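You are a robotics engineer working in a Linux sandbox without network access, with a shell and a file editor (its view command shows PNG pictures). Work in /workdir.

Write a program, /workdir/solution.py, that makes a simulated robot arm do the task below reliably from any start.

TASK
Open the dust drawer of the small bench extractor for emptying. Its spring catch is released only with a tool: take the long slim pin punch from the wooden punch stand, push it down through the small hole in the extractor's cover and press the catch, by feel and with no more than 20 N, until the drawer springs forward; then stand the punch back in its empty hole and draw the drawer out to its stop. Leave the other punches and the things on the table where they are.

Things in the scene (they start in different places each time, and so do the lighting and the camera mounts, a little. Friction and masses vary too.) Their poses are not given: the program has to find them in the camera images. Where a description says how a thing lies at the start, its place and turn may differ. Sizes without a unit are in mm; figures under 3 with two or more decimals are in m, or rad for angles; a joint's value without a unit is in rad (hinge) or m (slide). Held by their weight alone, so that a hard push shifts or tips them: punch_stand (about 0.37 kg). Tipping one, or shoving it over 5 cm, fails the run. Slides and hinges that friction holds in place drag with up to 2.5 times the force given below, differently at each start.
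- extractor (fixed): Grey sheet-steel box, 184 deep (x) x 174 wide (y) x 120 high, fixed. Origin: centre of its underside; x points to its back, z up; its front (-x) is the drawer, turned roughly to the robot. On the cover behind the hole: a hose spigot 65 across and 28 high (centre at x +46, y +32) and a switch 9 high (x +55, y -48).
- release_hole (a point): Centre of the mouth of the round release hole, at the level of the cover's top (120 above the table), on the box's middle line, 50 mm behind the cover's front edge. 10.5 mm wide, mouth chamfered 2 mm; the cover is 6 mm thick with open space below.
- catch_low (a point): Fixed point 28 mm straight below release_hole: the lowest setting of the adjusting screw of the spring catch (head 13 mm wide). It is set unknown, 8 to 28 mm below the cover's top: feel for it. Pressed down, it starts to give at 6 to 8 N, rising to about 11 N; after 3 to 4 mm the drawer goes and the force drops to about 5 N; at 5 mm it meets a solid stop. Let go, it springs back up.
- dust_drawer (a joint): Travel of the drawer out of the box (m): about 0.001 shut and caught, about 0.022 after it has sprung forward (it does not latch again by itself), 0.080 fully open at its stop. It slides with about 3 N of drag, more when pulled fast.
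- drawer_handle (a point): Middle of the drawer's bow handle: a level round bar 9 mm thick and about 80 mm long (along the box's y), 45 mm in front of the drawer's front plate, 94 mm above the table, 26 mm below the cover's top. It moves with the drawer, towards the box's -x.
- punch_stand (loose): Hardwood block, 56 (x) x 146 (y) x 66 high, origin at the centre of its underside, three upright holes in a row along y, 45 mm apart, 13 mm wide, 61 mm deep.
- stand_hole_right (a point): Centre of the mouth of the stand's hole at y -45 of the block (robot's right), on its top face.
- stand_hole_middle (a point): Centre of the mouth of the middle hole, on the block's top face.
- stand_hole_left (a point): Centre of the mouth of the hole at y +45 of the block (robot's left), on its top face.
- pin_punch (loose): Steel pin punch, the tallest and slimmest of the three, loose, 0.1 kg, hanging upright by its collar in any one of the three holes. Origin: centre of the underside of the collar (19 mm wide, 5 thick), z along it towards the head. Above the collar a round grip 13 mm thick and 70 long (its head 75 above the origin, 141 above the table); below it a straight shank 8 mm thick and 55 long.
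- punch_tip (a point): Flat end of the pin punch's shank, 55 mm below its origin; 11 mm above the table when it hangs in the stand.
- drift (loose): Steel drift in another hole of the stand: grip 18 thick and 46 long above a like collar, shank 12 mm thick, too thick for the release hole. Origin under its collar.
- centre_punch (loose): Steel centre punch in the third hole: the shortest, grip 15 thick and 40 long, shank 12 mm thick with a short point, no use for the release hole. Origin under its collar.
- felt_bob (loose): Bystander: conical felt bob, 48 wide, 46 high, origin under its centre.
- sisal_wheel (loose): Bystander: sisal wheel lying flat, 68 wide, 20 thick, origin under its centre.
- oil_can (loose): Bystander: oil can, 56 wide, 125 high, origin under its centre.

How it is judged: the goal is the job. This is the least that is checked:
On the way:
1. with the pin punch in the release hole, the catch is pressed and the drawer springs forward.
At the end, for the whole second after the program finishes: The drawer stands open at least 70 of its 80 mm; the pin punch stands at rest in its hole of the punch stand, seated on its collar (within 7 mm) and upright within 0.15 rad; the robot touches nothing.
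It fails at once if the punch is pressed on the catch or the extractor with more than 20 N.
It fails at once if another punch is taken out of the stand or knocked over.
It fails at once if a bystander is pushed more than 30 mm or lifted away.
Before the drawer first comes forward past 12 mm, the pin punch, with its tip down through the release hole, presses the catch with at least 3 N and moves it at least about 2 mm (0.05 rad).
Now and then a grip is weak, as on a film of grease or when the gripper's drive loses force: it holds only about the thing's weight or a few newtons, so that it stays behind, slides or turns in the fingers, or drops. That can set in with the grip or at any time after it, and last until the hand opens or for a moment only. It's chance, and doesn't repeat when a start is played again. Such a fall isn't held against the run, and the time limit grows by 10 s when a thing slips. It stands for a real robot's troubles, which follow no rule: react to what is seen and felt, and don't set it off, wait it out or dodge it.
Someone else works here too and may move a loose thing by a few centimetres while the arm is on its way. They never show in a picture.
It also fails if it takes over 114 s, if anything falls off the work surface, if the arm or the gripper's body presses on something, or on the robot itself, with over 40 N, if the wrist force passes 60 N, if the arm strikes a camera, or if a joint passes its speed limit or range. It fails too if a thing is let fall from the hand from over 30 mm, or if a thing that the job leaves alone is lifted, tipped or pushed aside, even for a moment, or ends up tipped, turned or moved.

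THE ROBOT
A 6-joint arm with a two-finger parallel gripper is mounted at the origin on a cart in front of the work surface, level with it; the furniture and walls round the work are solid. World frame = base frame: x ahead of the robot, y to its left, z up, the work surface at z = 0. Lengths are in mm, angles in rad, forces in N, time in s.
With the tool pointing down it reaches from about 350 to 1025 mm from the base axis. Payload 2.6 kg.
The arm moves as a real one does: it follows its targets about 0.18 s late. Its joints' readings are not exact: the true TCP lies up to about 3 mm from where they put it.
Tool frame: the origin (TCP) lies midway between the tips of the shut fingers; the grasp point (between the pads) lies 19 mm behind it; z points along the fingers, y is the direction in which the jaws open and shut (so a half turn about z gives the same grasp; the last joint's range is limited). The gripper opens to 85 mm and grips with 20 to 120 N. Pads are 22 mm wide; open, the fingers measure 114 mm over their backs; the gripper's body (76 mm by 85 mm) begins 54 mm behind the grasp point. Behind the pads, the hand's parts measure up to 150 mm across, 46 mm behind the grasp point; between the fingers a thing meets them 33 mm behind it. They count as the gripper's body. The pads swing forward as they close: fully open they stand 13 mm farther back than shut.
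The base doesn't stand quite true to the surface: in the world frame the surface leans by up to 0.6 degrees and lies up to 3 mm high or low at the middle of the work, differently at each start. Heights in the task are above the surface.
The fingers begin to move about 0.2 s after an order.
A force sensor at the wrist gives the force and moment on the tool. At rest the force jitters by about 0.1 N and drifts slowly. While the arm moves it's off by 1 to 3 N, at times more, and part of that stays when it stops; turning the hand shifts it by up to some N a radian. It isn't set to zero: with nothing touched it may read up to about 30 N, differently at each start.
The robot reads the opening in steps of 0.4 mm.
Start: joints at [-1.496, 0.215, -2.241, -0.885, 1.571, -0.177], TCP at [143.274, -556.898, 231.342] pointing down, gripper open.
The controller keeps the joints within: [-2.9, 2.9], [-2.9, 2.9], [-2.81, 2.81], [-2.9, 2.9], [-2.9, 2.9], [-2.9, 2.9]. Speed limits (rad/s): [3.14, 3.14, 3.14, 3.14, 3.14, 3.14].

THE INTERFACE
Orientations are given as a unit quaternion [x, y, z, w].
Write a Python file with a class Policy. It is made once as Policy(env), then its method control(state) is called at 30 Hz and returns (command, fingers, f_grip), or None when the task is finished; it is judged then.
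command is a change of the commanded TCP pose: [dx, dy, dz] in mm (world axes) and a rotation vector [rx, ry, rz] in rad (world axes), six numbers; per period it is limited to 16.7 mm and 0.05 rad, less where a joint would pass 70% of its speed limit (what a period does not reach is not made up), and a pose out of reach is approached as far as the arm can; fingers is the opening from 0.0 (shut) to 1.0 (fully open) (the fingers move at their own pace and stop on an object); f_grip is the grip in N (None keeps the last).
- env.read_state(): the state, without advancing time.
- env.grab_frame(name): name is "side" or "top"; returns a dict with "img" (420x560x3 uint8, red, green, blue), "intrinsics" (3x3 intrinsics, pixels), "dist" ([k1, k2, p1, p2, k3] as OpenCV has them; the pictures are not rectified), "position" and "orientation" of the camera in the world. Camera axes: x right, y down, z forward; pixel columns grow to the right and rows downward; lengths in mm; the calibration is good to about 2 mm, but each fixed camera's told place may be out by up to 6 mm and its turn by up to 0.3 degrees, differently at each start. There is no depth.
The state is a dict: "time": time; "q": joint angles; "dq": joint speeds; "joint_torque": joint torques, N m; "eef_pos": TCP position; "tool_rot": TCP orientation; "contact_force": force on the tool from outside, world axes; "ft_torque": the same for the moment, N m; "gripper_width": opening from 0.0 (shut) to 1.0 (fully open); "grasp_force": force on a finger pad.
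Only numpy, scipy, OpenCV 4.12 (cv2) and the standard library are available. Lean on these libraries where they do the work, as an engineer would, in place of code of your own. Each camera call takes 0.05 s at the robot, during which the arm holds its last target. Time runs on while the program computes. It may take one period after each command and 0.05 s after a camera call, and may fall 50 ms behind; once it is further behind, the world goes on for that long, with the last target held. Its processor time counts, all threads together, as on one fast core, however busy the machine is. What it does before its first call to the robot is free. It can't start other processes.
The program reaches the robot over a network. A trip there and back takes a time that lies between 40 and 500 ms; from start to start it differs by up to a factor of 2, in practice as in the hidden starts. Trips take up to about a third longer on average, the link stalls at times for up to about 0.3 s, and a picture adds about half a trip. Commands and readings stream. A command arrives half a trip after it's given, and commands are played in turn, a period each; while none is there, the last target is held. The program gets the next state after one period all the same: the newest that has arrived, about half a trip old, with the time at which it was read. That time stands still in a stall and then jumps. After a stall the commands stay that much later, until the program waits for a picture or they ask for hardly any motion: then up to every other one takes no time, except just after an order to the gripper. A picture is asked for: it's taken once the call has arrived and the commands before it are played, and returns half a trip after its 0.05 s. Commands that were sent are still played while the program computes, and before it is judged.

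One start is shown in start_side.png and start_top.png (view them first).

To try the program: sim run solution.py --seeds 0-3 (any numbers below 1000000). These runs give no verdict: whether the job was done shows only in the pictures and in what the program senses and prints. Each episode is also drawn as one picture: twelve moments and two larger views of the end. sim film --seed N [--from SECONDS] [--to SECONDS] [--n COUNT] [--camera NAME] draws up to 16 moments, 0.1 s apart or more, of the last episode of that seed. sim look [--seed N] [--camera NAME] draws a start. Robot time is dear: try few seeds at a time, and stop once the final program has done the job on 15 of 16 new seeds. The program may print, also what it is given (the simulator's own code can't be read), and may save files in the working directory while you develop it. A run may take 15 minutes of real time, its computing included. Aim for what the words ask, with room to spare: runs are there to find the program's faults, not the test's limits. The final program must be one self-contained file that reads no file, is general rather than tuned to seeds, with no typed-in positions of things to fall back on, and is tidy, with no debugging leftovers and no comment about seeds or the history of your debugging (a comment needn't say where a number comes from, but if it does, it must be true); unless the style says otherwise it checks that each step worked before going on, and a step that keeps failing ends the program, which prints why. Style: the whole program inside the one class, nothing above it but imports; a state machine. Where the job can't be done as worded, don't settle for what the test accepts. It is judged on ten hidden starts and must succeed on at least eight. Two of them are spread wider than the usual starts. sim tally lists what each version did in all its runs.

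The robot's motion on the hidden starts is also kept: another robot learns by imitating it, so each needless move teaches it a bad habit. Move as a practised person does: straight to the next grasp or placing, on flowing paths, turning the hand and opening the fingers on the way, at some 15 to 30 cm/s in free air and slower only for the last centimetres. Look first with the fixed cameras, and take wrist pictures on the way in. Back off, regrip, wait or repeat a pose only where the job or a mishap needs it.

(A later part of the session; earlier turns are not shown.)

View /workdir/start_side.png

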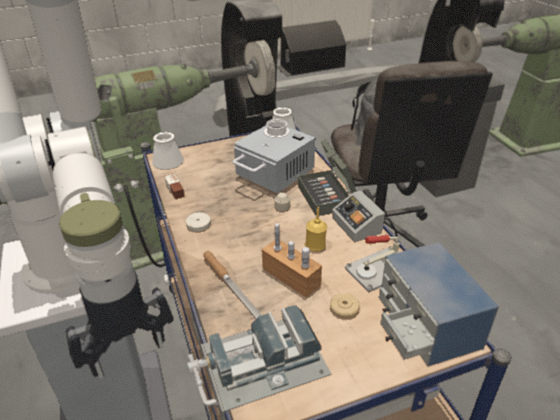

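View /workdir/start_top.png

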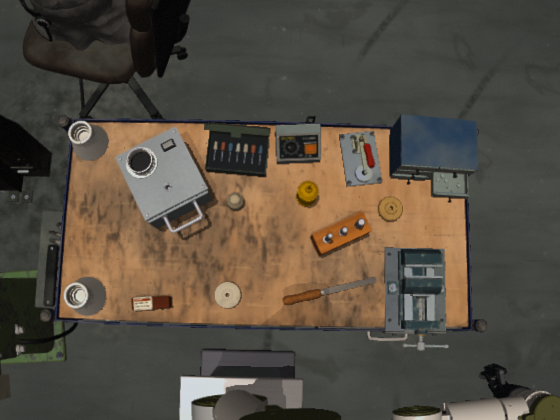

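```bash
cd /workdir; python3 pl.py 3298_699 25 45; sed -i 's/\[:4\]/[:6]/; s/grid(ims,4)/grid(ims,3)/' hp.py; python3 hp.py 3298_699
```

View /workdir/a.png

View /workdir/b.png

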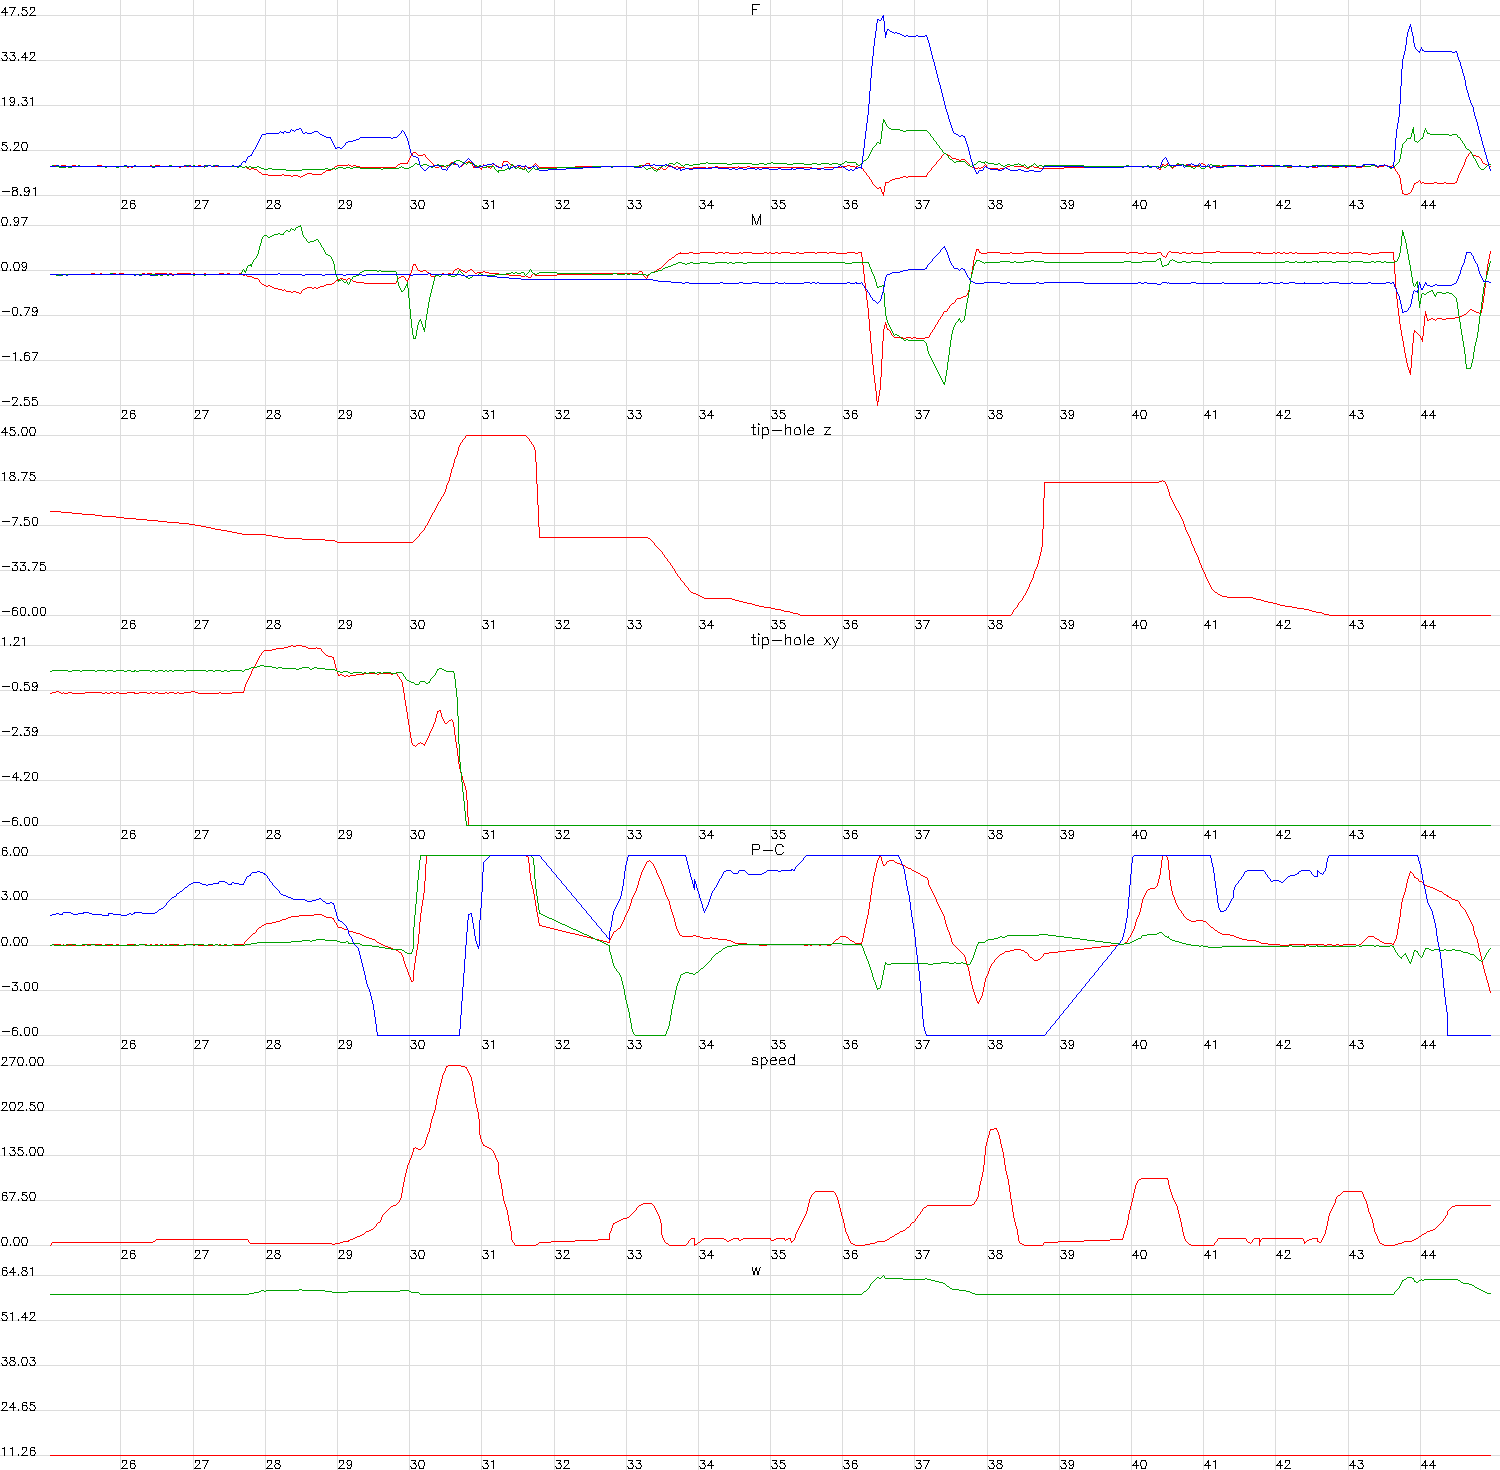

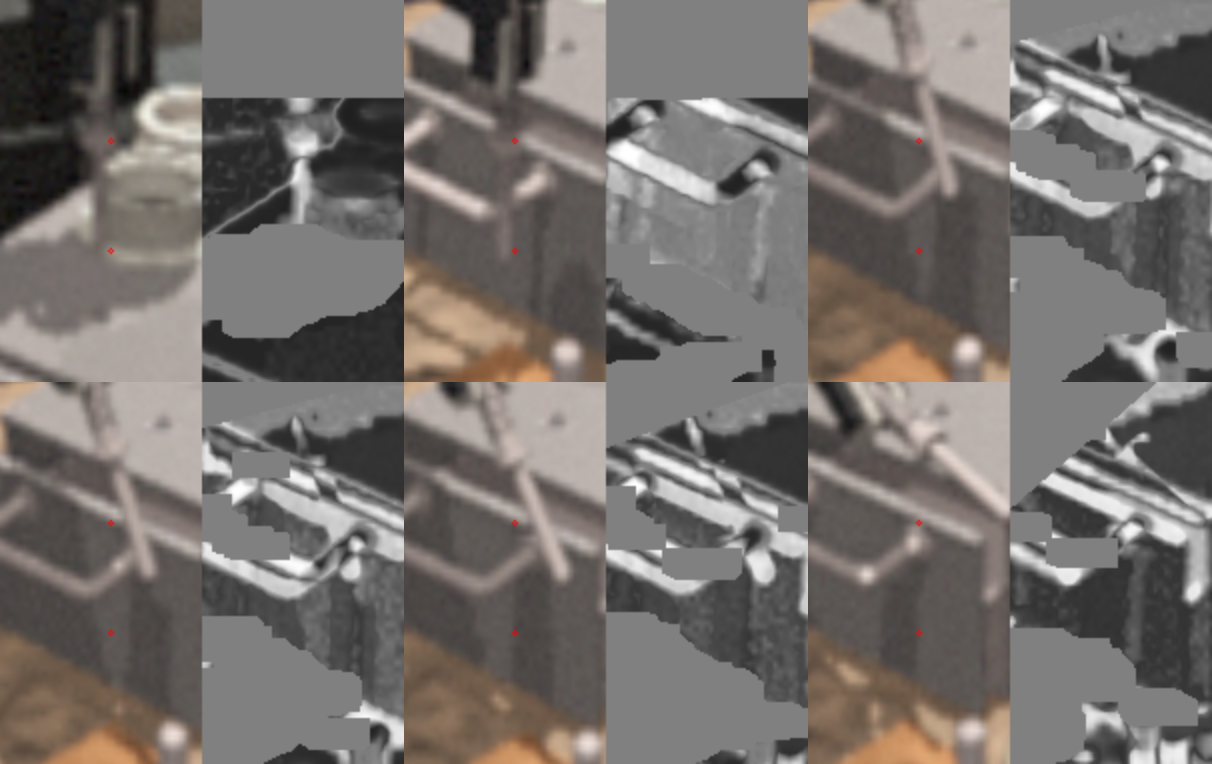

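```bash
cd /workdir; cat > e.py <<'EOF'
from ed import *
meth('_sight_held_punch','''
    def _sight_held_punch(self, side, backdrop):
        """Locate the held punch against an earlier picture, and notice if it has slipped.

        Returns whether the picture leaves no doubt about how far the punch sticks out.
        """
        pos, rot = side["tool"]
        camera = self._corrected(side, self.est)
        origin = self._held_point(self.est, pos, rot, 0.0)
        down = self._held_point(self.est, pos, rot, 1.0) - origin
        across = np.cross(down, origin - camera["position"])
        across /= np.linalg.norm(across)
        rows, columns = np.mgrid[-70:121:1.0, -50:51:1.0]
        points = origin + rows[..., None] * down + columns[..., None] * across
        pixels = self._project(camera, points)
        now, before = self._sample(side["rgb"], pixels), self._sample(backdrop["rgb"], pixels)
        before *= np.median((now + 1) / (before + 1))

        # Each pixel is a mix of steel and backdrop. Fingers, broad shadows and moved things tell nothing.
        clear = (points - pos) @ rot.apply(self.UP) > 9
        steel = np.median(now[clear & (abs(columns) <= 2) & (rows < 20)], 0)
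        changed = np.uint8(abs(now - before).sum(2) > 0.15 * before.sum(2) + 10)
        broad = cv2.dilate(cv2.morphologyEx(changed, cv2.MORPH_OPEN, np.ones((5, 29))), np.ones((9, 9)))
        clear &= (broad == 0) & (self._sample(self._unsteady(camera, backdrop), pixels) == 0)
        contrast = ((steel - before) ** 2).sum(2)
        weight = clear / (contrast + 45.0 ** 2)
        agreement = np.float32(weight * np.clip(((now - before) * (steel - before)).sum(2), 0, 1.2 * contrast))
        expected = np.float32(weight * contrast)

        def silhouette(y, x, tilt):
            s, off = y * np.cos(tilt) + x * np.sin(tilt), abs(x * np.cos(tilt) - y * np.sin(tilt))
            outside = np.minimum(np.maximum(off - np.where(s < 0, 6.5, 4.0), s - self.SHANK - 2),
                                 6 * (np.hypot(off / 10, (s + 2.5) / 7) - 1))
            return np.float32(0.5 - 0.5 * np.tanh(outside / 2.6))

        def score(place):
            cover = silhouette(rows - place[0], columns - place[1], place[2] / 60)
            return (cover * (2 * agreement - cover * expected)).sum()

        tilts = np.radians(np.arange(-15, 16, 3.0))
        covers = [silhouette(*np.mgrid[-66:67:1.0, -30:31:1.0], tilt) for tilt in tilts]
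        scores = np.array([cv2.filter2D(agreement, -1, 2 * cover, borderType=cv2.BORDER_CONSTANT)
                           - cv2.filter2D(expected, -1, cover ** 2, borderType=cv2.BORDER_CONSTANT) for cover in covers])
        protrusion = self.est["held"][1] + rows
        scores *= (protrusion > -20) & (protrusion < 45) & (rows > -50) & (abs(columns) < 22)
        k, i, j = np.unravel_index(scores.argmax(), scores.shape)
        aside = minimize_scalar(lambda x: -score((0, x, 0)), bounds=(-4, 4), options={"xatol": 0.05})
        place, best = np.array([0, aside.x, 0]), -aside.fun
        slipped = scores.max() > max(1.05 * best + 20, 100)
        self.note = (slipped, best, scores.max(), rows[i, j], columns[i, j], tilts[k], now, agreement-expected/2, steel)
        if slipped:
            print("The punch has slipped in the fingers")
            place = np.array([rows[i, j], columns[i, j], 60 * tilts[k]])
            place = minimize(lambda p: -score(p), place, method="Nelder-Mead", options={
                "initial_simplex": place + np.eye(4, 3), "xatol": 0.1, "fatol": 0.1, "maxfev": 70}).x
            self.grasped_at, self.held_sightings = None, []
            seen_share = rot.apply([np.cos(self.lean), 0, -np.sin(self.lean)]) @ across
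            self.lean += place[2] / 60 * seen_share / (seen_share ** 2 + 0.06)
        elif best < 60:
            return False
        middle = origin + (place[0] + 20) * down + (place[1] + 20 * place[2] / 60) * across
        self._add_sighting(side, lambda est: self._held_point(est, pos, rot, 20.0), self._project(camera, middle),
                           np.array([0.25, 0.8]), self.held_sightings)
        self._adjust()
        return not slipped and scores[len(tilts) // 2][rows > 9].max() < best - 15

    def _unsteady(self, camera, backdrop):
        """A mask of what may have moved since the backdrop was taken: the hand, the stand's punches, the drawer."""
        def block(centre, yaw, *ranges):
            return self._place((*centre[:2], yaw), list(itertools.product(*ranges)))

        hand = backdrop["tool"][0]
        blocks = [block(hand, 0.0, (-60, 60), (-60, 60), (hand[2] - 5, hand[2] + 300)),
                  block(hand, 0.0, (-10, 10), (-10, 10), (hand[2] - 100, hand[2]))]
        blocks += [block(pose, pose[2], (-14, 14), (-60, 60), (60, 122)) for pose in (self.stand_first, self.stand_now)]
        if self.pressed:
            blocks += [block(self._handle(0.0), self.box_yaw, (-32, 50), (-46, 46), (86, 102)),
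                       block(self._handle(0.0), self.box_yaw, (18, 52), (-87, 87), (0, 118))]
        mask = np.zeros(camera["rgb"].shape[:2], np.uint8)
        for corners in blocks:
            cv2.fillConvexPoly(mask, cv2.convexHull(np.int32(np.rint(self._project(camera, corners)))), 1)
        return mask
''')
sub("import least_squares","import least_squares, minimize, minimize_scalar")
sub("        self.released = False\n","        self.pressed = self.released = False\n        self.sure = False\n")
sub("        self.released = peak > 8\n","        self.pressed, self.released = True, peak > 8\n")
sub('''        self._sight_held_punch(side, self.empty_slot_view)
        travel''','''        if not self._track_stand(side):
            return self._carry_to_stand
        self.sure = self._sight_held_punch(side, self.empty_slot_view)
        travel''')
sub("return self._stand_punch if self._track_stand(side) else self._carry_to_stand","return self._stand_punch")
sub('''        yield from self._move([self.pos - rest * self.UP], speed=80.0, abort=lambda: self._force()[2] > 6)
        while self._force()[2] < 2.0 and slot[2] - self._tip()[2] < self.SHANK + 12:
            yield self._creep(-self.UP, 3.5, 2.2)''','''        yield from self._move([self.pos - rest * self.UP], speed=70.0 if self.sure else 20.0,
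                              abort=lambda: self._force()[2] > 5 or self._empty())
        while self._force()[2] < 2.0 and slot[2] - self._tip()[2] < self.SHANK + 12 and not self._empty():
            yield self._creep(-self.UP, 3.5, 2.2)''')
sub("print('   held',np.round(s.note[:6],2)","print('   held',r,np.round(s.note[:6],2).tolist()",'wrap.py')
sub("p.env.i=k[0]-1;","p.pressed=True; p.env.i=k[0]-1;",'rep.py')
sub("q._sight_held_punch(side,back)","r=q._sight_held_punch(side,back)",'rep.py')
sub("{'S' if n[0] else '-'}","{'S' if n[0] else '+' if r else '?'}",'rep.py')
EOF
python3 e.py; python3 rep.py 3644_554 3367_735 3404_681 3632_555 3298_699
```

View /workdir/a.png

```text
3644_554
+ 428/440 z-0 x0.1 t0.00 | S 392/442 z1 x0.3 t-0.09 | S 342/438 z1 x0.2 t-0.09 | S 317/432 z1 x0.2 t-0.09 | S 393/438 z1 x0.4 t-0.08 | S 344/418 z2 x0.4 t-0.05 | S 347/479 z1 x0.4 t-0.11
+ 336/338 z0 x-0.1 t0.00 | ? 338/340 z-1 x-0.5 t0.00 | S 247/280 z-4 x-0.6 t-0.00 | S 189/252 z-4 x-0.6 t-0.00 | + 328/349 z1 x0.2 t0.00 | + 304/328 z0 x-0.6 t0.15 | S 257/326 z-5 x0.0 t-0.03
3367_735
+ 483/483 z-0 x0.1 t0.00 | ? 450/488 z-1 x0.1 t0.00 | S 463/570 z-1 x0.1 t0.00 | S 419/593 z-1 x0.2 t0.00 | S 415/482 z-1 x0.1 t0.00 | S 406/459 z-0 x-0.1 t0.02 | S 381/534 z-1 x0.6 t-0.02
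+ 375/373 z0 x-0.3 t0.00 | ? 352/386 z-1 x-0.4 t0.00 | S 366/440 z2 x-1.2 t0.02 | S 251/409 z2 x-1.4 t0.04 | S 318/359 z1 x-1.4 t0.01 | + 359/366 z0 x-0.6 t0.15 | S 386/492 z-0 x-0.6 t-0.02
3404_681
+ 442/444 z0 x-0.0 t0.00 | S 389/446 z1 x0.1 t-0.00 | S 334/469 z1 x-0.0 t-0.00 | S 300/476 z2 x-0.2 t-0.01 | S 395/440 z1 x0.1 t-0.00 | S 344/422 z1 x-0.1 t0.01 | S 310/492 z2 x0.3 t-0.02
+ 260/262 z0 x-0.5 t0.00 | S 219/258 z2 x-1.2 t-0.00 | S 128/188 z1 x-1.6 t0.01 | S 63/159 z1 x-1.8 t0.01 | + 249/264 z1 x-0.3 t0.00 | S 211/247 z4 x-1.5 t0.01 | S 143/227 z3 x-1.2 t-0.02
3632_555
+ 365/367 z0 x-0.2 t0.00 | + 354/365 z-1 x-0.3 t0.00 | S 295/364 z-2 x-0.6 t-0.00 | S 257/354 z-3 x-0.7 t-0.01 | S 301/368 z-2 x-0.7 t-0.00 | S 281/350 z-2 x-0.9 t0.01 | S 259/373 z-1 x-0.2 t-0.03
+ 249/253 z-0 x0.0 t0.00 | ? 250/254 z-1 x-0.1 t0.00 | S 137/176 z-5 x1.4 t-0.03 | S 79/125 z-7 x1.8 t-0.04 | + 227/254 z1 x0.2 t0.00 | S 186/227 z-4 x1.1 t-0.02 | S 177/258 z-2 x0.7 t-0.03
3298_699
+ 288/292 z0 x-0.4 t0.00 | ? 264/292 z-1 x-0.5 t0.00 | S 234/270 z3 x-1.0 t-0.01 | S 187/268 z3 x-1.0 t-0.01 | ? 279/294 z1 x-0.1 t0.00 | S 241/276 z4 x-0.8 t0.01 | S 223/285 z3 x-0.6 t-0.03
? 0/1 z0 x0.0 t0.00 | ? -0/1 z-6 x0.0 t0.00 | ? -0/0 z-20 x0.0 t0.00 | ? -0/0 z-35 x0.0 t0.00 | ? 0/1 z8 x0.0 t0.00 | ? 0/1 z0 x0.0 t0.15 | ? -0/1 z-15 x0.0 t-0.15
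```

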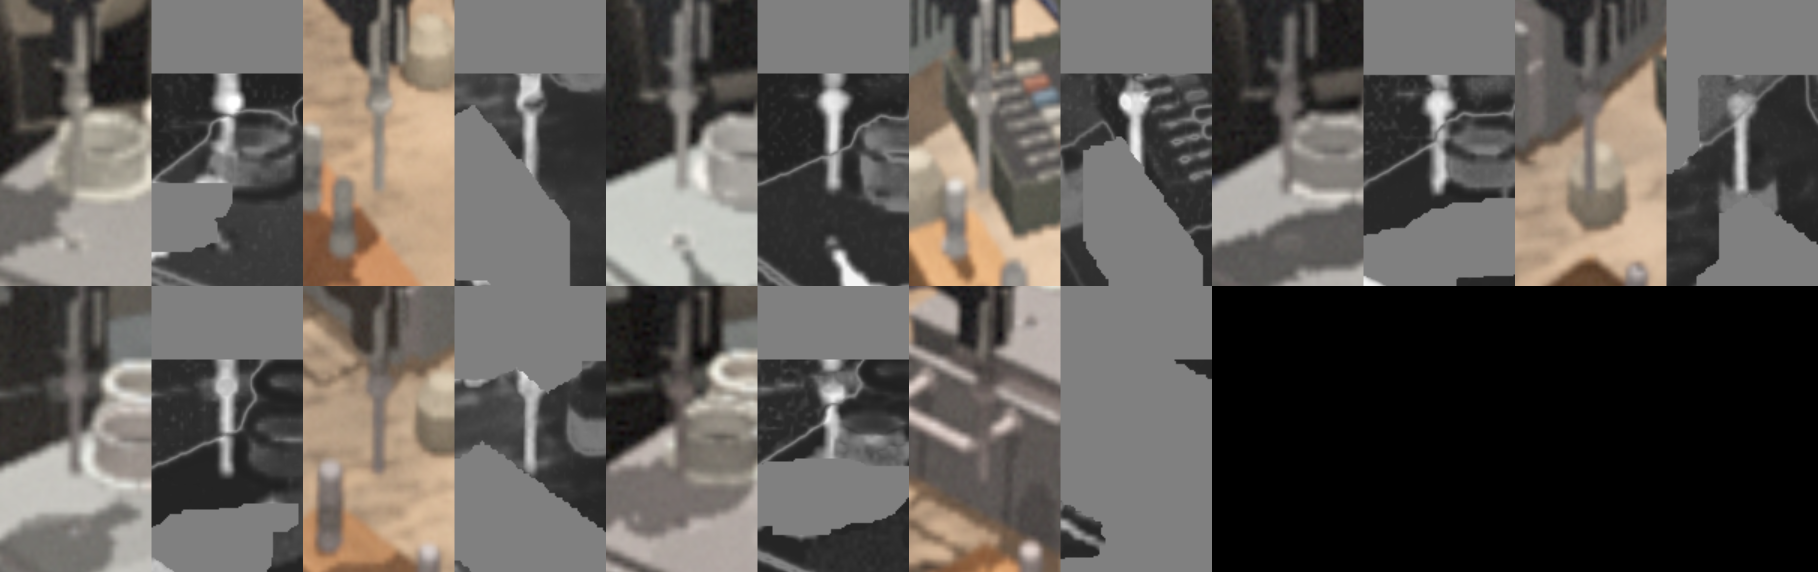

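```bash
cd /workdir; cat > e.py <<'EOF'
from ed import *
# attitude as (yaw, tilt)
sub("        self.rot = self._pointing_down(self.START_YAW)\n","        self.attitude = np.array([self.START_YAW, 0.0])\n")
sub('''    @staticmethod
    def _pointing_down(yaw):
        return Rotation.from_euler("xz", [np.pi, yaw])

    def _jaws_along(self, heading):
        return self._pointing_down(heading - np.pi / 2)
''','''    @staticmethod
    def _rotation(attitude):
        """An attitude is the yaw of the tool's x axis and the tilt of the fingers towards that axis."""
        return Rotation.from_euler("yxz", [attitude[1], np.pi, attitude[0]])

    @staticmethod
    def _jaws_along(heading):
        return np.array([heading - np.pi / 2, 0.0])
''')
meth('_step','''
    def _step(self, pos, attitude=None):
        """The command that takes the commanded pose to the given one."""
        attitude = self.attitude if attitude is None else attitude
        turn = self._rotation(attitude) * self._rotation(self.attitude).inv()
        command = np.append(pos - self.pos, turn.as_rotvec())
        self.pos, self.attitude = pos, attitude
        return command
''')
meth('_move','''
    def _move(self, waypoints, attitude=None, speed=FREE_SPEED, corner=45.0, gently=(0.0, 0.0), abort=None):
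        """Follow the waypoints with rounded corners, turning the hand while it moves sideways.

        `gently` gives the lengths at the start and at the end that are covered slowly.
        """
        s, path = self._rounded([self.pos, *waypoints], corner)
        first = self.attitude
        turn = np.zeros(2) if attitude is None else attitude - first
        progress = np.append(0, np.cumsum(np.linalg.norm(np.diff(path, axis=0) * [1, 1, 0.02], axis=1)))
        progress /= progress[-1]
        bend = np.linalg.norm(np.gradient(np.gradient(path, s, axis=0), s, axis=0), axis=1)
        limit = np.min([np.full(len(s), speed),
                        np.sqrt(2 * self.ACCELERATION / (bend + 1e-6)),
                        self.TURN_SPEED / (np.linalg.norm(turn) * np.gradient(progress, s) + 1e-9),
                        np.where(s < gently[0], np.minimum(8 + 3.5 * s, 60), speed),
                        np.where(s[-1] - s < gently[1], 80, speed)], 0)
        limit[[0, -1]] = 0
        gain = 2 * self.ACCELERATION * s
        v = np.sqrt(np.maximum(0, np.minimum(np.minimum.accumulate(limit ** 2 - gain) + gain,
                                             np.minimum.accumulate((limit ** 2 + gain)[::-1])[::-1] - gain)))
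        times = np.append(0, np.cumsum(2 * np.diff(s) / (v[1:] + v[:-1])))
        reached = np.interp(np.arange(-3, times[-1] / self.DT + 5) * self.DT, times, s)
        for here in np.convolve(reached, np.ones(5) / 5, "valid"):
            if abort is not None and abort():
                return
            yield self._step(np.array([np.interp(here, s, column) for column in path.T]),
                             first + turn * np.interp(here, s, progress))

    def _rounded(self, points, corner):
        """Arc lengths and evenly spaced points of a polyline whose corners are rounded off."""
        knots = points[:1]
        for point in points[1:]:
            if np.linalg.norm(point - knots[-1]) > 0.05:
                knots.append(point)
        if len(knots) == 1:
            knots.append(knots[0] + 0.05 * self.UP)
        path, t = knots[:1], np.linspace(0, 1, 15)[:, None]
        for i, at in enumerate(knots[1:-1], 1):
            a, b = (at + (knots[k] - at) * min(0.99 if k in (0, len(knots) - 1) else 0.49,
                                               corner / np.linalg.norm(knots[k] - at)) for k in (i - 1, i + 1))
            path.extend((1 - t) ** 2 * a + 2 * t * (1 - t) * at + t ** 2 * b)
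        path = np.array(path + knots[-1:])
        along = np.append(0, np.cumsum(np.linalg.norm(np.diff(path, axis=0), axis=1)))
        s = np.linspace(0, along[-1], int(along[-1]) + 8)
        return s, np.stack([np.interp(s, along, column) for column in path.T], 1)
''')
sub("    ACCELERATION = 600.0\n","    TURN_SPEED = 0.8\n    ACCELERATION = 600.0\n")
meth('_look','''
    def _look(self, *cameras):
        """Let the arm settle, take pictures, and zero the force."""
        yield from self._hold(0.25)
        frames = [self._picture(name) for name in cameras]
        self.tare = np.array(self.state["contact_force"])
        return frames

    def _look_at_hand(self):
        """Take both pictures and refine the estimates with the wrist cap."""
        frames = yield from self._look("side", "top")
        for frame in frames:
            self._sight_cap(frame)
        self._adjust()
        return frames
''')
meth('_tip','''
    def _tip(self, commanded=False):
        """Where the held punch's tip is, by the latest reading or by the latest command."""
        pose = (self.pos, self._rotation(self.attitude)) if commanded else self._tool()
        return self._held_point(self.est, *pose, self.SHANK)

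    def _crosswise(self):
        return abs(self.lean) > 0.5
''')
meth('_upright','''
    def _upright(self, tip, heading):
        """The TCP and attitude that hold the punch upright with its tip at the given point."""
        attitude = self._jaws_along(heading) - [0, self.lean]
        if self._crosswise():
            # The hand leans away from the robot, where the wrist has room.
            attitude[0] = heading if self.lean > 0 else max(heading, self._bearing(tip) + 0.45) - np.pi
        return tip - self._held_point(self.est, np.zeros(3), self._rotation(attitude), self.SHANK), attitude

    @staticmethod
    def _bearing(point):
        """About the base joint's angle with the tool at this point."""
        return np.arctan2(point[1], point[0]) - 0.18
''')
meth('_carry','''
    def _carry(self, tip, heading):
        """Lift the punch straight out of whatever it is in and bring its tip to the given point."""
        goal, attitude = self._upright(tip, heading)
        waypoints = self._arch(goal, goal[2] + self.CARRY_HEIGHT - tip[2])
        sunk = np.clip(124.0 - self._tip(commanded=True)[2], 0, 60)
        if sunk > 0:
            # Joint friction swings the loaded tool towards the base as it starts to rise.
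            outward = np.append(self.pos[:2], 0) / np.linalg.norm(self.pos[:2])
            outward *= np.clip(0.25 * self._force()[2], 0, 2.0)
            waypoints = [self.pos + outward + 6 * self.UP, waypoints[0] + outward] + waypoints[1:]
        yield from self._move(waypoints, attitude, corner=35.0, gently=(sunk, 0.0), abort=self._empty)
''')
meth('_feel_into','''
    def _feel_into(self, mouth, heading, speed, lead):
        """Lower the tip into a hole; after landing on the rim, lift and try beside it."""
        view = (mouth - self.first_view["side"]["position"]) * [1, 1, 0]
        view /= np.linalg.norm(view)
        across = np.cross(self.UP, view)
        ring = [3.2 * (np.cos(a) * view + np.sin(a) * across) for a in np.radians([180, 0, 120, 300, 60, 240])]
        clearance, through = (3.0, 5.0) if self.sure else (9.0, 10.0)
        for offset in [np.zeros(3), *ring, 2 * ring[0], 2 * ring[1]]:
            goal, attitude = self._upright(mouth + offset + clearance * self.UP, heading)
            drop = max(self.pos[2] - goal[2], 1.0)
            yield from self._move([goal + 0.6 * drop * self.UP, goal], attitude, speed=np.clip(2.5 * drop, 20, 100),
                                  corner=8.0, abort=self._empty)
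            deadline, touched_at = self.state["time"] + 12, None
            while self.state["time"] < deadline:
                force, depth = self._force()[2], mouth[2] - self._tip()[2]
                if self._empty():
                    return False
                if touched_at is None and force > 2.5:
                    touched_at, deadline = depth, self.state["time"] + 1.6
                if touched_at is None:
                    if depth > through:
                        return True
                    yield self._creep(-self.UP, speed, lead)
                elif depth > touched_at + 2.0:
                    return True
                else:
                    yield self._creep(-self.UP, np.clip(0.3 * (12 - force), 0, 2.5), lead + 1, give=True)
            print("Landed on the rim of the hole")
            mouth, clearance, through = np.append(mouth[:2], self._tip()[2]), 3.0, 4.0
            yield from self._move([self.pos + 12 * self.UP], speed=25.0)
            yield from self._hold(0.2)
        return False
''')
sub("slow_ends=(0.0, 35.0)","gently=(0.0, 35.0)")
sub("        self.first_view = side\n","        self.first_view = {\"top\": top, \"side\": side}\n")
sub("        self.grasped_at = None\n","")
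sub('''            if self.grasped_at is not None:
                pos, rot, shift = self.grasped_at
                gap = self._held_point(est, pos, rot, 0.0) - self._landmark(est, "slot") - shift
                parts.append(rot.inv().apply(gap)[[0, 2]] / [0.6, 0.4])
            return np.concatenate(parts)''','''            return np.concatenate(parts)''')
sub("self.grasped_at, self.held_sightings = None, []","self.held_sightings = []")
meth('_held_point','''
    def _held_point(self, est, pos, rot, below):
        """A point on the held punch's axis, `below` its origin."""
        aside, along = est["held"] + [0, self.GRASP_HEIGHT + below]
        c, s = np.cos(self.lean), np.sin(self.lean)
        offset = rot.apply([aside * c + along * s, 0, along * c - aside * s])
        return pos + offset - np.append(est["wrist"], 0) * offset[2]

    def _assume_grip(self, protrusion, spread, lean=0.0):
        """Start afresh from a guess of how much farther than usual the punch sticks out."""
        self.held_sightings, self.lean = [lambda est: (est["held"] - [0, protrusion]) / spread], lean
        self.regripped = True
        self._adjust()
''')
sub("# the punch's origin along the tool's x and z","# the punch's offset in the fingers, across and along itself")
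sub("self.sure = False\n","self.sure = self.regripped = False\n")
sub("        self.misses = 0\n","")
meth('_reach_punch','''
    def _reach_punch(self):
        """Go above the pin punch and look again, as the stand may have been moved."""
        self.opening = 40.0
        yield from self._move(self._arch(self._slot() + 95 * self.UP, 205.0), self._jaws_along(self._stand_heading()))
        side, _ = yield from self._look_at_hand()
        return self._grasp_punch if self._track_stand(side) else self._reach_punch
''')
meth('_grasp_punch','''
    def _grasp_punch(self):
        """Lower the fingers round the grip, close them and check the thickness."""
        slot, shift = self._slot(), self._stand_shift()
        yield from self._move([slot + 85 * self.UP, slot + self.GRASP_HEIGHT * self.UP],
                              self._jaws_along(self._stand_heading()), speed=110.0, corner=8.0,
                              abort=lambda: self._force()[2] > 10)
        if self._force()[2] > 10 or not (yield from self._close_on_punch()):
            yield from self._open(40.0)
            return self._reach_punch
        pos, rot = self._tool()

        def in_slot(est):
            gap = self._held_point(est, pos, rot, 0.0) - self._landmark(est, "slot") - shift
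            return rot.inv().apply(gap)[[0, 2]] / [0.6, 0.4]

        self.held_sightings, self.lean, self.regripped = [in_slot], 0.0, False
        self._adjust()
        return self._carry_to_hole
''')
meth('_carry_to_hole','''
    def _carry_to_hole(self):
        """Bring the tip above the release hole and measure how the punch sits in the fingers."""
        yield from self._carry(self._hole() + 36 * self.UP, self.box_yaw)
        if self._empty():
            return self._find_punch
        side, _ = yield from self._look_at_hand()
        if self._empty():
            return self._find_punch
        self.sure = self._sight_held_punch(side, self.first_view["side"])
        self.empty_slot_view = side
        return self._carry_to_stand if self.released else self._enter_hole
''')
meth('_enter_hole','''
    def _enter_hole(self):
        """Feel the tip into the release hole."""
        entered = yield from self._feel_into(self._hole(), self.box_yaw, speed=4.0, lead=2.2)
        if self._empty():
            return self._find_punch
        return self._press_catch if entered else self._carry_to_hole
''')
meth('_press_catch','''
    def _press_catch(self):
        """Feel for the catch and press until it has given way and its force falls."""
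        peak, touched_at, deadline = 0.0, None, self.state["time"] + 16
        given = 0.0
        self.pressed = True
        while self.state["time"] < deadline:
            if self._empty():
                return self._find_punch
            force, depth = self._force(), self._hole()[2] - self._tip()[2]
            push = force[2]
            if push - 0.5 * np.linalg.norm(force[:2]) < 1.5 and peak < 5:
                touched_at, peak = None, 0.0
            elif touched_at is None:
                touched_at = depth
            if touched_at is None:
                pace = 8.0 if self.sure and push < 3 else 3.0
            else:
                peak, given = max(peak, push), depth - touched_at
                pace = np.clip(0.25 * (16.5 - push), 0, 2.5)
                if given > 3.0 and peak < 4.5:
                    return self._renew_grip
            if peak > 8 and push < peak - 3 or push > 14.5 or depth > 45:
                break
            yield self._creep(-self.UP, pace, 5.0, give=True)
        self.released = peak > 8 and (given > 2.5 or push < peak - 3)
        if not self.released:
            print("The catch has not given way")
        return self._carry_to_stand if self.released and not self.regripped else self._carry_to_hole

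    def _renew_grip(self):
        """The punch slides in the fingers: open them a little while it stands on the catch, and grip again."""
        print("The punch slides in the fingers")
        yield from self._open(19.0)
        if not (yield from self._close_on_punch()):
            return self._find_punch
        self._assume_grip(self.est["held"][1] - 4, 5.0, self.lean)
        self.sure = False
        return self._press_catch
''')
meth('_carry_to_stand','''
    def _carry_to_stand(self):
        """Bring the punch above its slot; check on the stand, the punch and the drawer."""
        yield from self._carry(self._slot() + 70 * self.UP, self._stand_heading())
        if self._empty():
            return self._find_punch
        side, top = yield from self._look_at_hand()
        if self._empty():
            return self._find_punch
        if not self._track_stand(side):
            return self._carry_to_stand
        self.sure = self._sight_held_punch(side, self.empty_slot_view)
        travel = self._see_drawer(side, top)
        if travel is not None:
            self.released, self.travel = travel > 12, travel
        if self.released or self._crosswise():
            return self._stand_punch
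        print("The drawer has not sprung forward")
        return self._carry_to_hole
''')
sub("self._tip(self.pos, self.rot)[2])\n        yield from self._move([self.pos - rest","self._tip(commanded=True)[2])\n        yield from self._move([self.pos - rest")
sub('''        if slot[2] - self._tip()[2] < self.SHANK - 7:
            print("The punch does not go down into its slot")
            return self._carry_to_stand
        yield from self._open(32.0)
        return self._grasp_handle''','''        if self._empty():
            return self._find_punch
        if slot[2] - self._tip()[2] < self.SHANK - (5 if self.sure else 25):
            print("The punch does not go down into its slot")
            return self._carry_to_stand
        yield from self._open(22.0 if self._crosswise() else 32.0)
        if not self.sure:
            return self._find_punch
        return self._grasp_handle if self.released else self._reach_punch''')
sub('''        self.opening = 32.0
        goal = self._handle(self.travel) - 12 * self.UP
        yield from self._move(self._arch(goal, 185.0),''','''        self.opening = 32.0
        goal = self._handle(self.travel) - 12 * self.UP
        yield from self._move(self._arch(goal, 190.0),''')
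meth('_find_punch','''
    def _find_punch(self):
        """The punch is out of the fingers: rise clear and see whether it stands in its slot."""
        self.let_go_at = self.pos
        yield from self._move([np.append(self.pos[:2], max(self.pos[2] + 10, 205.0))])
        side, = yield from self._look("side")
        self.opening = 40.0
        if self._track_stand(side) and self._in_slot(side):
            return self._grasp_handle if self.released else self._reach_punch
        return self._search_for_punch

    def _search_for_punch(self):
        """Clear the cameras' view and look for the punch in the release hole and on the table."""
        print("The punch has been lost from the fingers")
        yield from self._move(self._arch(np.array(self.LOOKOUT), 260.0), self._jaws_along(0.0))
        side, top = yield from self._look("side", "top")
        self.empty_slot_view = side
        if self._track_stand(side) and self._in_slot(side):
            return self._grasp_handle if self.released else self._reach_punch
        self.stray = self._see_punch_in_hole(side, top)
        if self.stray is not None:
            return self._retake_from_hole
        self.stray = self._see_lying_punch(top)
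        if self.stray is not None:
            return self._pick_up_punch
        print("Cannot make out the punch")
        return self._search_for_punch

    def _retake_from_hole(self):
        """Close the jaws along the way the punch leans in the hole, which also stands it upright."""
        offset = self.stray
        heading = np.arctan2(offset[1], offset[0]) if np.linalg.norm(offset) > 5 else self.box_yaw
        heading = (heading - self.box_yaw + 2.0) % np.pi + self.box_yaw - 2.0
        self.opening = min(self.FULL_OPENING, 45 + 2 * np.linalg.norm(offset))
        goal = self._hole() + (self.SHANK + self.GRASP_HEIGHT - 11) * self.UP
        yield from self._move(self._arch(goal, 300.0), self._jaws_along(heading), gently=(0.0, 60.0),
                              abort=lambda: self._force()[2] > 10)
        if not (yield from self._close_on_punch()):
            yield from self._open(self.FULL_OPENING)
            return self._search_for_punch
        self._assume_grip(7.0, 8.0)
        return self._carry_to_hole

    def _pick_up_punch(self):
        """Take the lying punch with the hand tilted over its head, so that a turn of the wrist stands it up."""
        middle, yaw = self.stray
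        towards_tip = np.array([np.cos(yaw), np.sin(yaw), 0])
        tilts = [0.44] if np.cos(yaw - self._bearing(middle)) > 0.4 else [0.78, 0.44]
        tilt = next((t for t in tilts if self._room_for_hand(middle, towards_tip, t)), None)
        if tilt is None:
            return self._give_up("the fallen punch lies where the hand cannot take it")
        twist = (self._bearing(middle) - yaw + np.pi) % (2 * np.pi) - np.pi
        sign = 1 if abs(twist) < 2.4 else -1
        if sign < 0:
            twist -= np.copysign(np.pi, twist)
        self.opening = 34.0
        raised = 11 * np.sin(tilt) - 6.5  # keeps the pads' lower corners just off the surface
        goal = middle + raised * self.UP
        attitude = np.array([self._bearing(middle) - twist, sign * tilt])
        yield from self._move(self._arch(goal + 25 * self.UP, 260.0), attitude, gently=(0.0, 40.0))
        yield from self._look()
        yield from self._move([goal], speed=25.0, abort=lambda: self._force()[2] > 6)
        if not (yield from self._close_on_punch()):
            yield from self._open(34.0)
            return self._search_for_punch
        self._assume_grip(self.BALANCE - self.GRASP_HEIGHT, 2.0, sign * (np.pi / 2 + self.LYING_SLOPE - tilt))
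        return self._carry_to_stand

    def _room_for_hand(self, grasp, towards_tip, tilt):
        """Whether the tilted hand stays clear of the extractor and the stand."""
        back = np.cos(tilt) * self.UP - np.sin(tilt) * towards_tip
        jaws = np.cross(self.UP, towards_tip)
        flat = np.cross(jaws, back)
        hand = np.array([grasp + depth * back + j * wide * jaws + f * thick * flat for j in (-1, 0, 1) for f in (-1, 1)
                         for depth, wide, thick in ((0, 33, 11), (35, 35, 14), (65, 62, 20), (80, 45, 40), (150, 42, 42))])
        box = self._hole() - self._place((0, 0, self.box_yaw), self.HOLE)
        stand = self._slot() - self._place((0, 0, self._stand_heading()), self.slot_point)
        for centre, yaw, low, high in ((box, self.box_yaw, (-125, -88, -9), (93, 88, 118)),
                                       (box, self.box_yaw, (-172, -46, -9), (-90, 46, 100)),
                                       (box, self.box_yaw, (13, -1, 100), (79, 65, 148)),
                                       (stand, self._stand_heading(), (-29, -74, -9), (29, 74, 68)),
                                       (stand, self._stand_heading(), (-11, -56, 0), (11, 56, 119))):
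            local = self._place((0, 0, -yaw), hand - centre)
            if ((local > low) & (local < high)).all(1).any():
                return False
        return True
''')
sub('''    def _open(self, opening):''','''    def _close_on_punch(self):
        yield from self._close(60.0)
        if 10.0 < self._width() < 13.0:
            return True
        print(f"Missed the pin punch (opening {self._width():.1f} mm)")
        return False

    def _open(self, opening):''')
sub('''    def _slot(self):''','''    def _hole(self):
        return self._landmark(self.est, "hole")

    def _slot(self):''')
sub('''return self._landmark(self.est, "hole") + offset +''','''return self._hole() + offset +''')
sub('''    CARRY_HEIGHT =''','''    BALANCE = 26.0  # where a lying punch is taken, above its origin
    LYING_SLOPE = 0.04  # of a punch that lies on its collar and head, tip up
    CARRY_HEIGHT =''')
sub('''    FULL_OPENING = 85.0\n''','''    LOOKOUT = (300.0, -430.0, 260.0)  # where the arm hides little of the table\n    FULL_OPENING = 85.0\n''')
# slots
sub('''        ranks = self._rank_slots(top, stand[0]) + self._rank_slots(side, stand[1])
        self.slot_point = (0.0, self.SLOTS[ranks.argmin()], self.STAND[2])
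''','''        orders = list(itertools.permutations(range(3)))
        self.order = orders[np.argmin(self._misfits(top, stand[0], orders) + self._misfits(side, stand[1], orders))]
        self.slot_point = (0.0, self.SLOTS[self.order.index(0)], self.STAND[2])
''')
sub('''    def _rank_slots(self, frame, pose):
        """Draw the three punches in every order; the misfit with the pin punch in each slot."""''','''    def _in_slot(self, side):
        """Whether the stand looks more as it does with the pin punch in it than without."""
        present, absent = self._misfits(side, self.stand_now, [self.order, [kind or None for kind in self.order]])
        self.note3 = absent - present
        return present < absent

    def _misfits(self, frame, pose, orders):
        """Draw the stand with the punches in each order (None: slot empty) and compare with the picture."""''')
sub('''        misfit = np.full(3, np.inf)
        for order in itertools.permutations(range(3)):''','''        misfits = []
        for order in orders:''')
sub('''                radius, head = self.PUNCHES''','''                if order[i] is None:
                    continue
                radius, head = self.PUNCHES''')
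sub('''            misfit[order.index(0)] = min(misfit[order.index(0)], np.log(np.abs(error).mean(0)).sum())
        return misfit''','''            misfits.append(np.log(np.abs(error).mean(0)).sum())
        return np.array(misfits)''')
# held punch
sub("            return (cover * (2 * agreement - cover * expected)).sum()","            return (cover * (2 * agreement - cover * expected)).sum() - doubt * abs(place[2] / 60)")
sub("        def score(place):","        doubt = 200.0  # score that a tilt must earn, per rad\n\n        def score(place):")
sub("        protrusion = self.est","        scores -= doubt * abs(tilts)[:, None, None]\n        protrusion = self.est")
sub("        slipped = scores.max() > max(1.05 * best + 20, 100)","        slipped = scores.max() > max(0 if self.regripped else 1.05 * best + 20, 100)")
sub('''            print("The punch has slipped in the fingers")
''','''            print("The punch sits differently in the fingers")
''')
sub('''            self.held_sightings = []
            seen_share''','''            self.held_sightings, self.regripped = [lambda est: est["held"][:1] / 4.0], False
            seen_share''')
sub('''        blocks += [block(pose, pose[2], (-14, 14), (-60, 60), (60, 122)) for pose in (self.stand_first, self.stand_now)]
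''','''        if np.linalg.norm(self._stand_shift()) > 4:
            blocks += [block(pose, pose[2], (-14, 14), (-60, 60), (60, 122)) for pose in (self.stand_first, self.stand_now)]
''')
sub('''    def _see_drawer(self''','''    def _change(self, frame):
        """How much each pixel differs from the first picture, from 0 to 1."""
        now, before = frame["rgb"], self.first_view[frame["name"]]["rgb"]
        change = np.linalg.norm(now - before * np.float32(np.median(now[::4, ::4].sum(2) / (before[::4, ::4].sum(2) + 1))), axis=2)
        return np.clip((change - 8) / 30, 0, 1)

    def _see_punch_in_hole(self, *frames):
        """The sideways offset of the head of a punch that stands in the release hole, or None."""
        offsets = np.mgrid[-44:45:2.0, -44:45:2.0, 0:1].reshape(3, -1).T
        shares = np.linspace(0.35, 0.9, 14)[:, None]
        axes = self._hole() + shares * (offsets + 105 * self.UP)[:, None]
        score = 0
        for frame in frames:
            pixels, change = self._project(self._corrected(frame, self.est), axes), self._change(frame)
            normal = (pixels[:, -1:] - pixels[:, :1]) @ [[0, -1], [1, 0]]
            normal *= 5.5 / (np.linalg.norm(normal, axis=2, keepdims=True) + 1e-6)
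            for k, weight in ((-1, -1), (-0.22, 1), (0.22, 1), (1, -1)):
                score = score + weight * self._sample(change, pixels + k * normal).mean(1) / (2 * len(frames))
        self.note4 = score.max()
        return offsets[score.argmax(), :2] if score.max() > 0.5 else None

    def _see_lying_punch(self, top):
        """The point to grasp on a punch that lies on the table or the cover, and the yaw towards its tip; or None."""
        camera = self._corrected(top, self.est)
        # On wood, steel shows as a rise in blue over red that a shadow does not give.
        before, wood = self.first_view["top"]["rgb"], self.first_view["top"]["rgb"][..., 0] > 1.5 * self.first_view["top"]["rgb"][..., 2]
        greyer = [rgb[..., 2] / (rgb[..., 0] + 10) for rgb in (top["rgb"], before)]
        evidence = np.where(wood, np.clip((greyer[0] - greyer[1] - 0.05) / 0.3, 0, 1), self._change(top))
        evidence *= 1 - self._unsteady(camera, top)
        camera["rgb"] = np.float32(evidence)

        def shape(x, y, yaw):
            x = x - self.BALANCE
            outside = np.maximum(abs(y) - np.where(x > 0, 4.0, np.where(x > -5, 9.5, 6.5)), abs(x + 10) - 65)
            body, surround = np.clip(0.5 - outside / 3, 0, 1), (outside > 2) & (outside < 12)
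            return [body / body.sum() - surround / surround.sum()]

        plan, points = self._plan_view(camera, (300, 900), (-480, 560), 8.0, 3.5)
        pose = self._match([plan], points, shape, 95.0, np.radians(np.arange(0, 360, 6)))
        level = self._table_height(self.est, pose) + 8.0
        ray = np.append(pose[:2], 8.0) - camera["position"]
        on_cover = camera["position"] + ray * (level + self.COVER[2] - camera["position"][2]) / ray[2]
        local = self._place((0, 0, -self.box_yaw), on_cover - self._hole()) + self.HOLE
        if (abs(local[:2]) < self.COVER[:2]).all():
            pose[:2], level = on_cover[:2], on_cover[2]
        outline = np.array([[x + self.BALANCE, y, level] for x, y in (
            (55, 4), (55, -4), (0, -4), (-5, -6.5), (-75, -6.5), (-75, 6.5), (-5, 6.5), (0, 4))])
        sides = self._along([outline[[i, (i + 1) % 8]] for i in (1, 3, 5, 7)], 3.0)
        x, y = np.mgrid[-70:102:1.5, -20:21:1.5]
        kernel = shape(x, y, 0.0)[0]
        grid = np.dstack([x, y, np.full(x.shape, level)])

        def misfit(step):
            pixels = self._project(camera, self._place(pose + step * [1, 1, 0.02], grid))
            return -(self._sample(camera["rgb"], pixels) * kernel).sum()

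        fits = []
        for _ in range(2):
            fit = minimize(misfit, np.zeros(3), method="Nelder-Mead", options={"initial_simplex": 3 * np.eye(4, 3), "xatol": 0.1})
            fits.append((fit.fun, pose + fit.x * [1, 1, 0.02]))
            pose = np.append(self._place(pose, [2 * self.BALANCE - 20, 0, 0])[:2], pose[2] + np.pi)
        score, pose = min(fits, key=lambda fit: fit[0])
        self.note5 = ([f[0] for f in fits], pose, level, evidence)
        return (np.append(pose[:2], level), pose[2]) if -score > 0.35 else None

    def _see_drawer(self''')
sub('''        outline = np.array([[x + self.BALANCE, y, level] for x, y in (
            (55, 4), (55, -4), (0, -4), (-5, -6.5), (-75, -6.5), (-75, 6.5), (-5, 6.5), (0, 4))])
        sides = self._along([outline[[i, (i + 1) % 8]] for i in (1, 3, 5, 7)], 3.0)
''','')
sub("        if s.grasped_at is not None: s.G=(s.grasped_at[0],s.grasped_at[1].as_quat(),s.grasped_at[2])\n","",'wrap.py')
sub("    def _track_stand(","""    def _in_slot(s,f):
        r=super()._in_slot(f); print('   in slot',r,round(s.note3,2)); return r
    def _see_punch_in_hole(s,*f):
        r=super()._see_punch_in_hole(*f); print('   in hole',r,round(s.note4,2)); return r
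    def _see_lying_punch(s,f):
        r=super()._see_lying_punch(f); print('   lying',s.note5[:3]); return r
    def _track_stand(""",'wrap.py')
sub("    p.grasped_at=(st['eef_pos'],R.from_quat(st['tool_rot']),p._stand_shift()); p._adjust()","""    pos,rot,shift=st['eef_pos'],R.from_quat(st['tool_rot']),p._stand_shift()
    p.held_sightings=[lambda est:rot.inv().apply(p._held_point(est,pos,rot,0.)-p._landmark(est,'slot')-shift)[[0,2]]/[.6,.4]]; p._adjust()""",'rep.py')
sub("p.first_view)","p.first_view['side'])",'rep.py')
sub("p.first_view)","p.first_view['side'])",'t10.py')
EOF
python3 e.py; python3 rep.py 3644_554 3632_555; cat > t11.py <<'EOF'
from rep import *
import glob
for fn in sorted(glob.glob('runs/*.pkl')):
    d=pickle.load(open(fn,'rb')); env=Env(d['P']); p=Policy(env); p.control(d['P'][0][1]); out=[]
    for i,(f,st,n) in enumerate(d['P'][:12]):
        if f['name']=='side':
            env.i=i-1; s=p._picture('side'); p._track_stand(s); p._in_slot(s); out.append(f'{n[1:]} {p.note3:.2f}')
    print(fn,out)
EOF
python3 t11.py; sh go.sh 5-8
```

```text
3644_554
+ 428/429 z-0 x0.3 t0.00 | ? 392/431 z-6 x0.2 t0.00 | S 342/428 z1 x1.6 t-0.05 | S 317/422 z1 x1.5 t-0.05 | + 393/427 z8 x0.2 t0.00 | + 313/338 z1 x-4.1 t0.15 | S 344/470 z1 x4.0 t-0.13
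+ 370/372 z0 x-0.4 t0.00 | ? 368/375 z-6 x-0.5 t0.00 | S 248/305 z-3 x-0.2 t0.00 | S 189/273 z-4 x-0.2 t0.00 | S 345/386 z-2 x-0.2 t-0.00 | + 349/380 z4 x-7.4 t0.15 | S 240/311 z-3 x1.5 t-0.05
3632_555
+ 365/367 z0 x-0.7 t0.00 | + 354/365 z-6 x-0.8 t0.00 | S 295/364 z-2 x-0.4 t-0.00 | S 257/354 z-3 x-0.5 t0.00 | S 301/368 z-2 x-0.5 t0.00 | S 242/309 z-4 x-1.9 t0.04 | S 274/366 z-1 x1.3 t-0.05
+ 245/252 z-0 x0.2 t0.00 | + 250/253 z-6 x0.3 t0.00 | S 137/175 z-5 x0.6 t-0.00 | S 79/122 z-7 x0.7 t-0.00 | S 190/254 z-4 x0.3 t-0.00 | S 185/231 z-6 x-1.5 t0.04 | S 132/206 z-4 x4.0 t-0.08
runs/3298_699.pkl ['survey 0.38', 'reach_punch 0.28', 'carry_to_hole -0.30', 'carry_to_stand -0.22', 'carry_to_stand -0.38', 'carry_to_stand -0.31']
runs/3367_735.pkl ['survey 0.45', 'reach_punch 0.44', 'carry_to_hole -0.51', 'carry_to_stand -0.48']
runs/3404_681.pkl ['survey 0.88', 'reach_punch 0.52', 'carry_to_hole -0.16', 'carry_to_stand -0.01']
runs/3534_532.pkl ['survey 0.67', 'reach_punch 0.33', 'carry_to_hole -0.76', 'carry_to_hole -0.76', 'carry_to_stand -0.58', 'carry_to_hole -0.76']
runs/3632_555.pkl ['survey 1.03', 'reach_punch 0.53', 'carry_to_hole -0.87', 'carry_to_stand -0.56']
runs/3644_554.pkl ['survey 0.92', 'reach_punch 0.29', 'carry_to_hole -1.21', 'carry_to_stand -0.60', 'check_drawer 0.74']
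seed 5: ran (41.86 s, 0.23 s of it while the program computed)
  peaks (forces smoothed over 0.04 s; joint_speed as a share of its limit): {'wrist_N': 28.02, 'joint_speed': 0.25}
  printed:
    0.9 _reach_punch
       stand shift [0. 0. 0.] 0.0
    5.6 _grasp_punch
    7.4 _carry_to_hole
       held True [0.0, 299.59, 300.43, 2.0, -1.0, 0.0] rel change [-0.4   0.04 -0.02] [-0.7  0.4] 0.0
    11.8 _enter_hole
    15.5 _press_catch
    19.1 _carry_to_stand
       stand shift [0. 0. 0.] 0.0
       held False [0.0, 0.0, 0.0, 16.0, -21.0, 0.0] rel change [0. 0. 0.] [-0.9  0.3] 0.0
       drawer 22.0 118.5 felt 22.0
    22.8 _stand_punch
    30.6 _find_punch
       stand shift [0. 0. 0.] 0.0
       in slot True 0.37
    32.5 _grasp_handle
    35.2 _pull_drawer
    38.6 _let_go
    Done: the punch is back in its slot and the drawer is out at its stop
       res 2.4 11
       tag 3298_699
seed 6: ran (38.81 s, 0.25 s of it while the program computed)
  peaks (forces smoothed over 0.04 s; joint_speed as a share of its limit): {'wrist_N': 29.98, 'joint_speed': 0.19}
  printed:
    0.8 _reach_punch
       stand shift [0. 0. 0.] 0.0
    5.2 _grasp_punch
    7.0 _carry_to_hole
       held True [0.0, 541.05, 540.79, 0.0, 1.0, 0.0] rel change [ 0.52 -0.11  0.03] [0.2 0.3] 0.0
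    12.0 _enter_hole
    16.1 _press_catch
    18.4 _carry_to_stand
       stand shift [0. 0. 0.] 0.0
       held True [0.0, 440.65, 441.7, 1.0, 0.0, 0.0] rel change [-0.15  0.02 -0.03] [-0.3 -0. ] 0.0
       drawer 22.0 103.6 felt 22.0
    22.6 _stand_punch
    28.2 _grasp_handle
    32.1 _pull_drawer
    35.5 _let_go
    Done: the punch is back in its slot and the drawer is out at its stop
       res 2.3 11
       tag 3474_789
seed 7: ran (40.64 s, 0.24 s of it while the program computed)
  peaks (forces smoothed over 0.04 s; joint_speed as a share of its limit): {'wrist_N': 25.71, 'joint_speed': 0.18}
  printed:
    0.9 _reach_punch
       stand shift [0. 0. 0.] 0.0
    5.2 _grasp_punch
    6.9 _carry_to_hole
       held True [0.0, 380.73, 377.41, 0.0, 1.0, 0.0] rel change [ 0.82 -0.17  0.04] [0.5 0.2] 0.0
    12.4 _enter_hole
    16.1 _press_catch
    19.7 _carry_to_stand
       stand shift [0. 0. 0.] 0.0
       held True [0.0, 318.82, 318.76, 0.0, 0.0, 0.0] rel change [-0.03  0.01 -0.01] [0.4 0.7] 0.0
       drawer 22.0 83.0 felt 22.0
    24.3 _stand_punch
    29.9 _grasp_handle
    34.2 _pull_drawer
    37.5 _let_go
    Done: the punch is back in its slot and the drawer is out at its stop
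       res 1.7 11
       tag 3477_584
seed 8: ran (45.52 s, 0.3 s of it while the program computed)
  peaks (forces smoothed over 0.04 s; joint_speed as a share of its limit): {'wrist_N': 26.42, 'joint_speed': 0.29}
  printed:
    0.8 _reach_punch
       stand shift [0. 0. 0.] 0.0
    5.1 _grasp_punch
    6.8 _carry_to_hole
       held True [0.0, 401.59, 401.44, 0.0, -1.0, 0.0] rel change [-0.65  0.14 -0.04] [-0.3  0.6] 0.0
    11.8 _enter_hole
    15.4 _press_catch
    The punch slides in the fingers
    16.9 _renew_grip
    18.1 _press_catch
    21.4 _carry_to_hole
    The punch sits differently in the fingers
       held False [1.0, 310.99, 317.21, -3.0, 0.0, 0.0] rel change [ 0.01 -0.1   2.52] [-0.9 -5.8] 0.013
    23.8 _carry_to_stand
       stand shift [0. 0. 0.] 0.0
       held False [0.0, 20.39, 20.49, -1.0, 0.0, 0.0] rel change [0. 0. 0.] [-0.8 -5.7] 0.013
       drawer 22.0 168.0 felt 22.0
    27.0 _stand_punch
    34.5 _find_punch
       stand shift [0. 0. 0.] 0.0
       in slot True 0.44
    36.2 _grasp_handle
    39.3 _pull_drawer
    42.5 _let_go
    Done: the punch is back in its slot and the drawer is out at its stop
       res 0.8 11
       tag 3333_501
4 run
```

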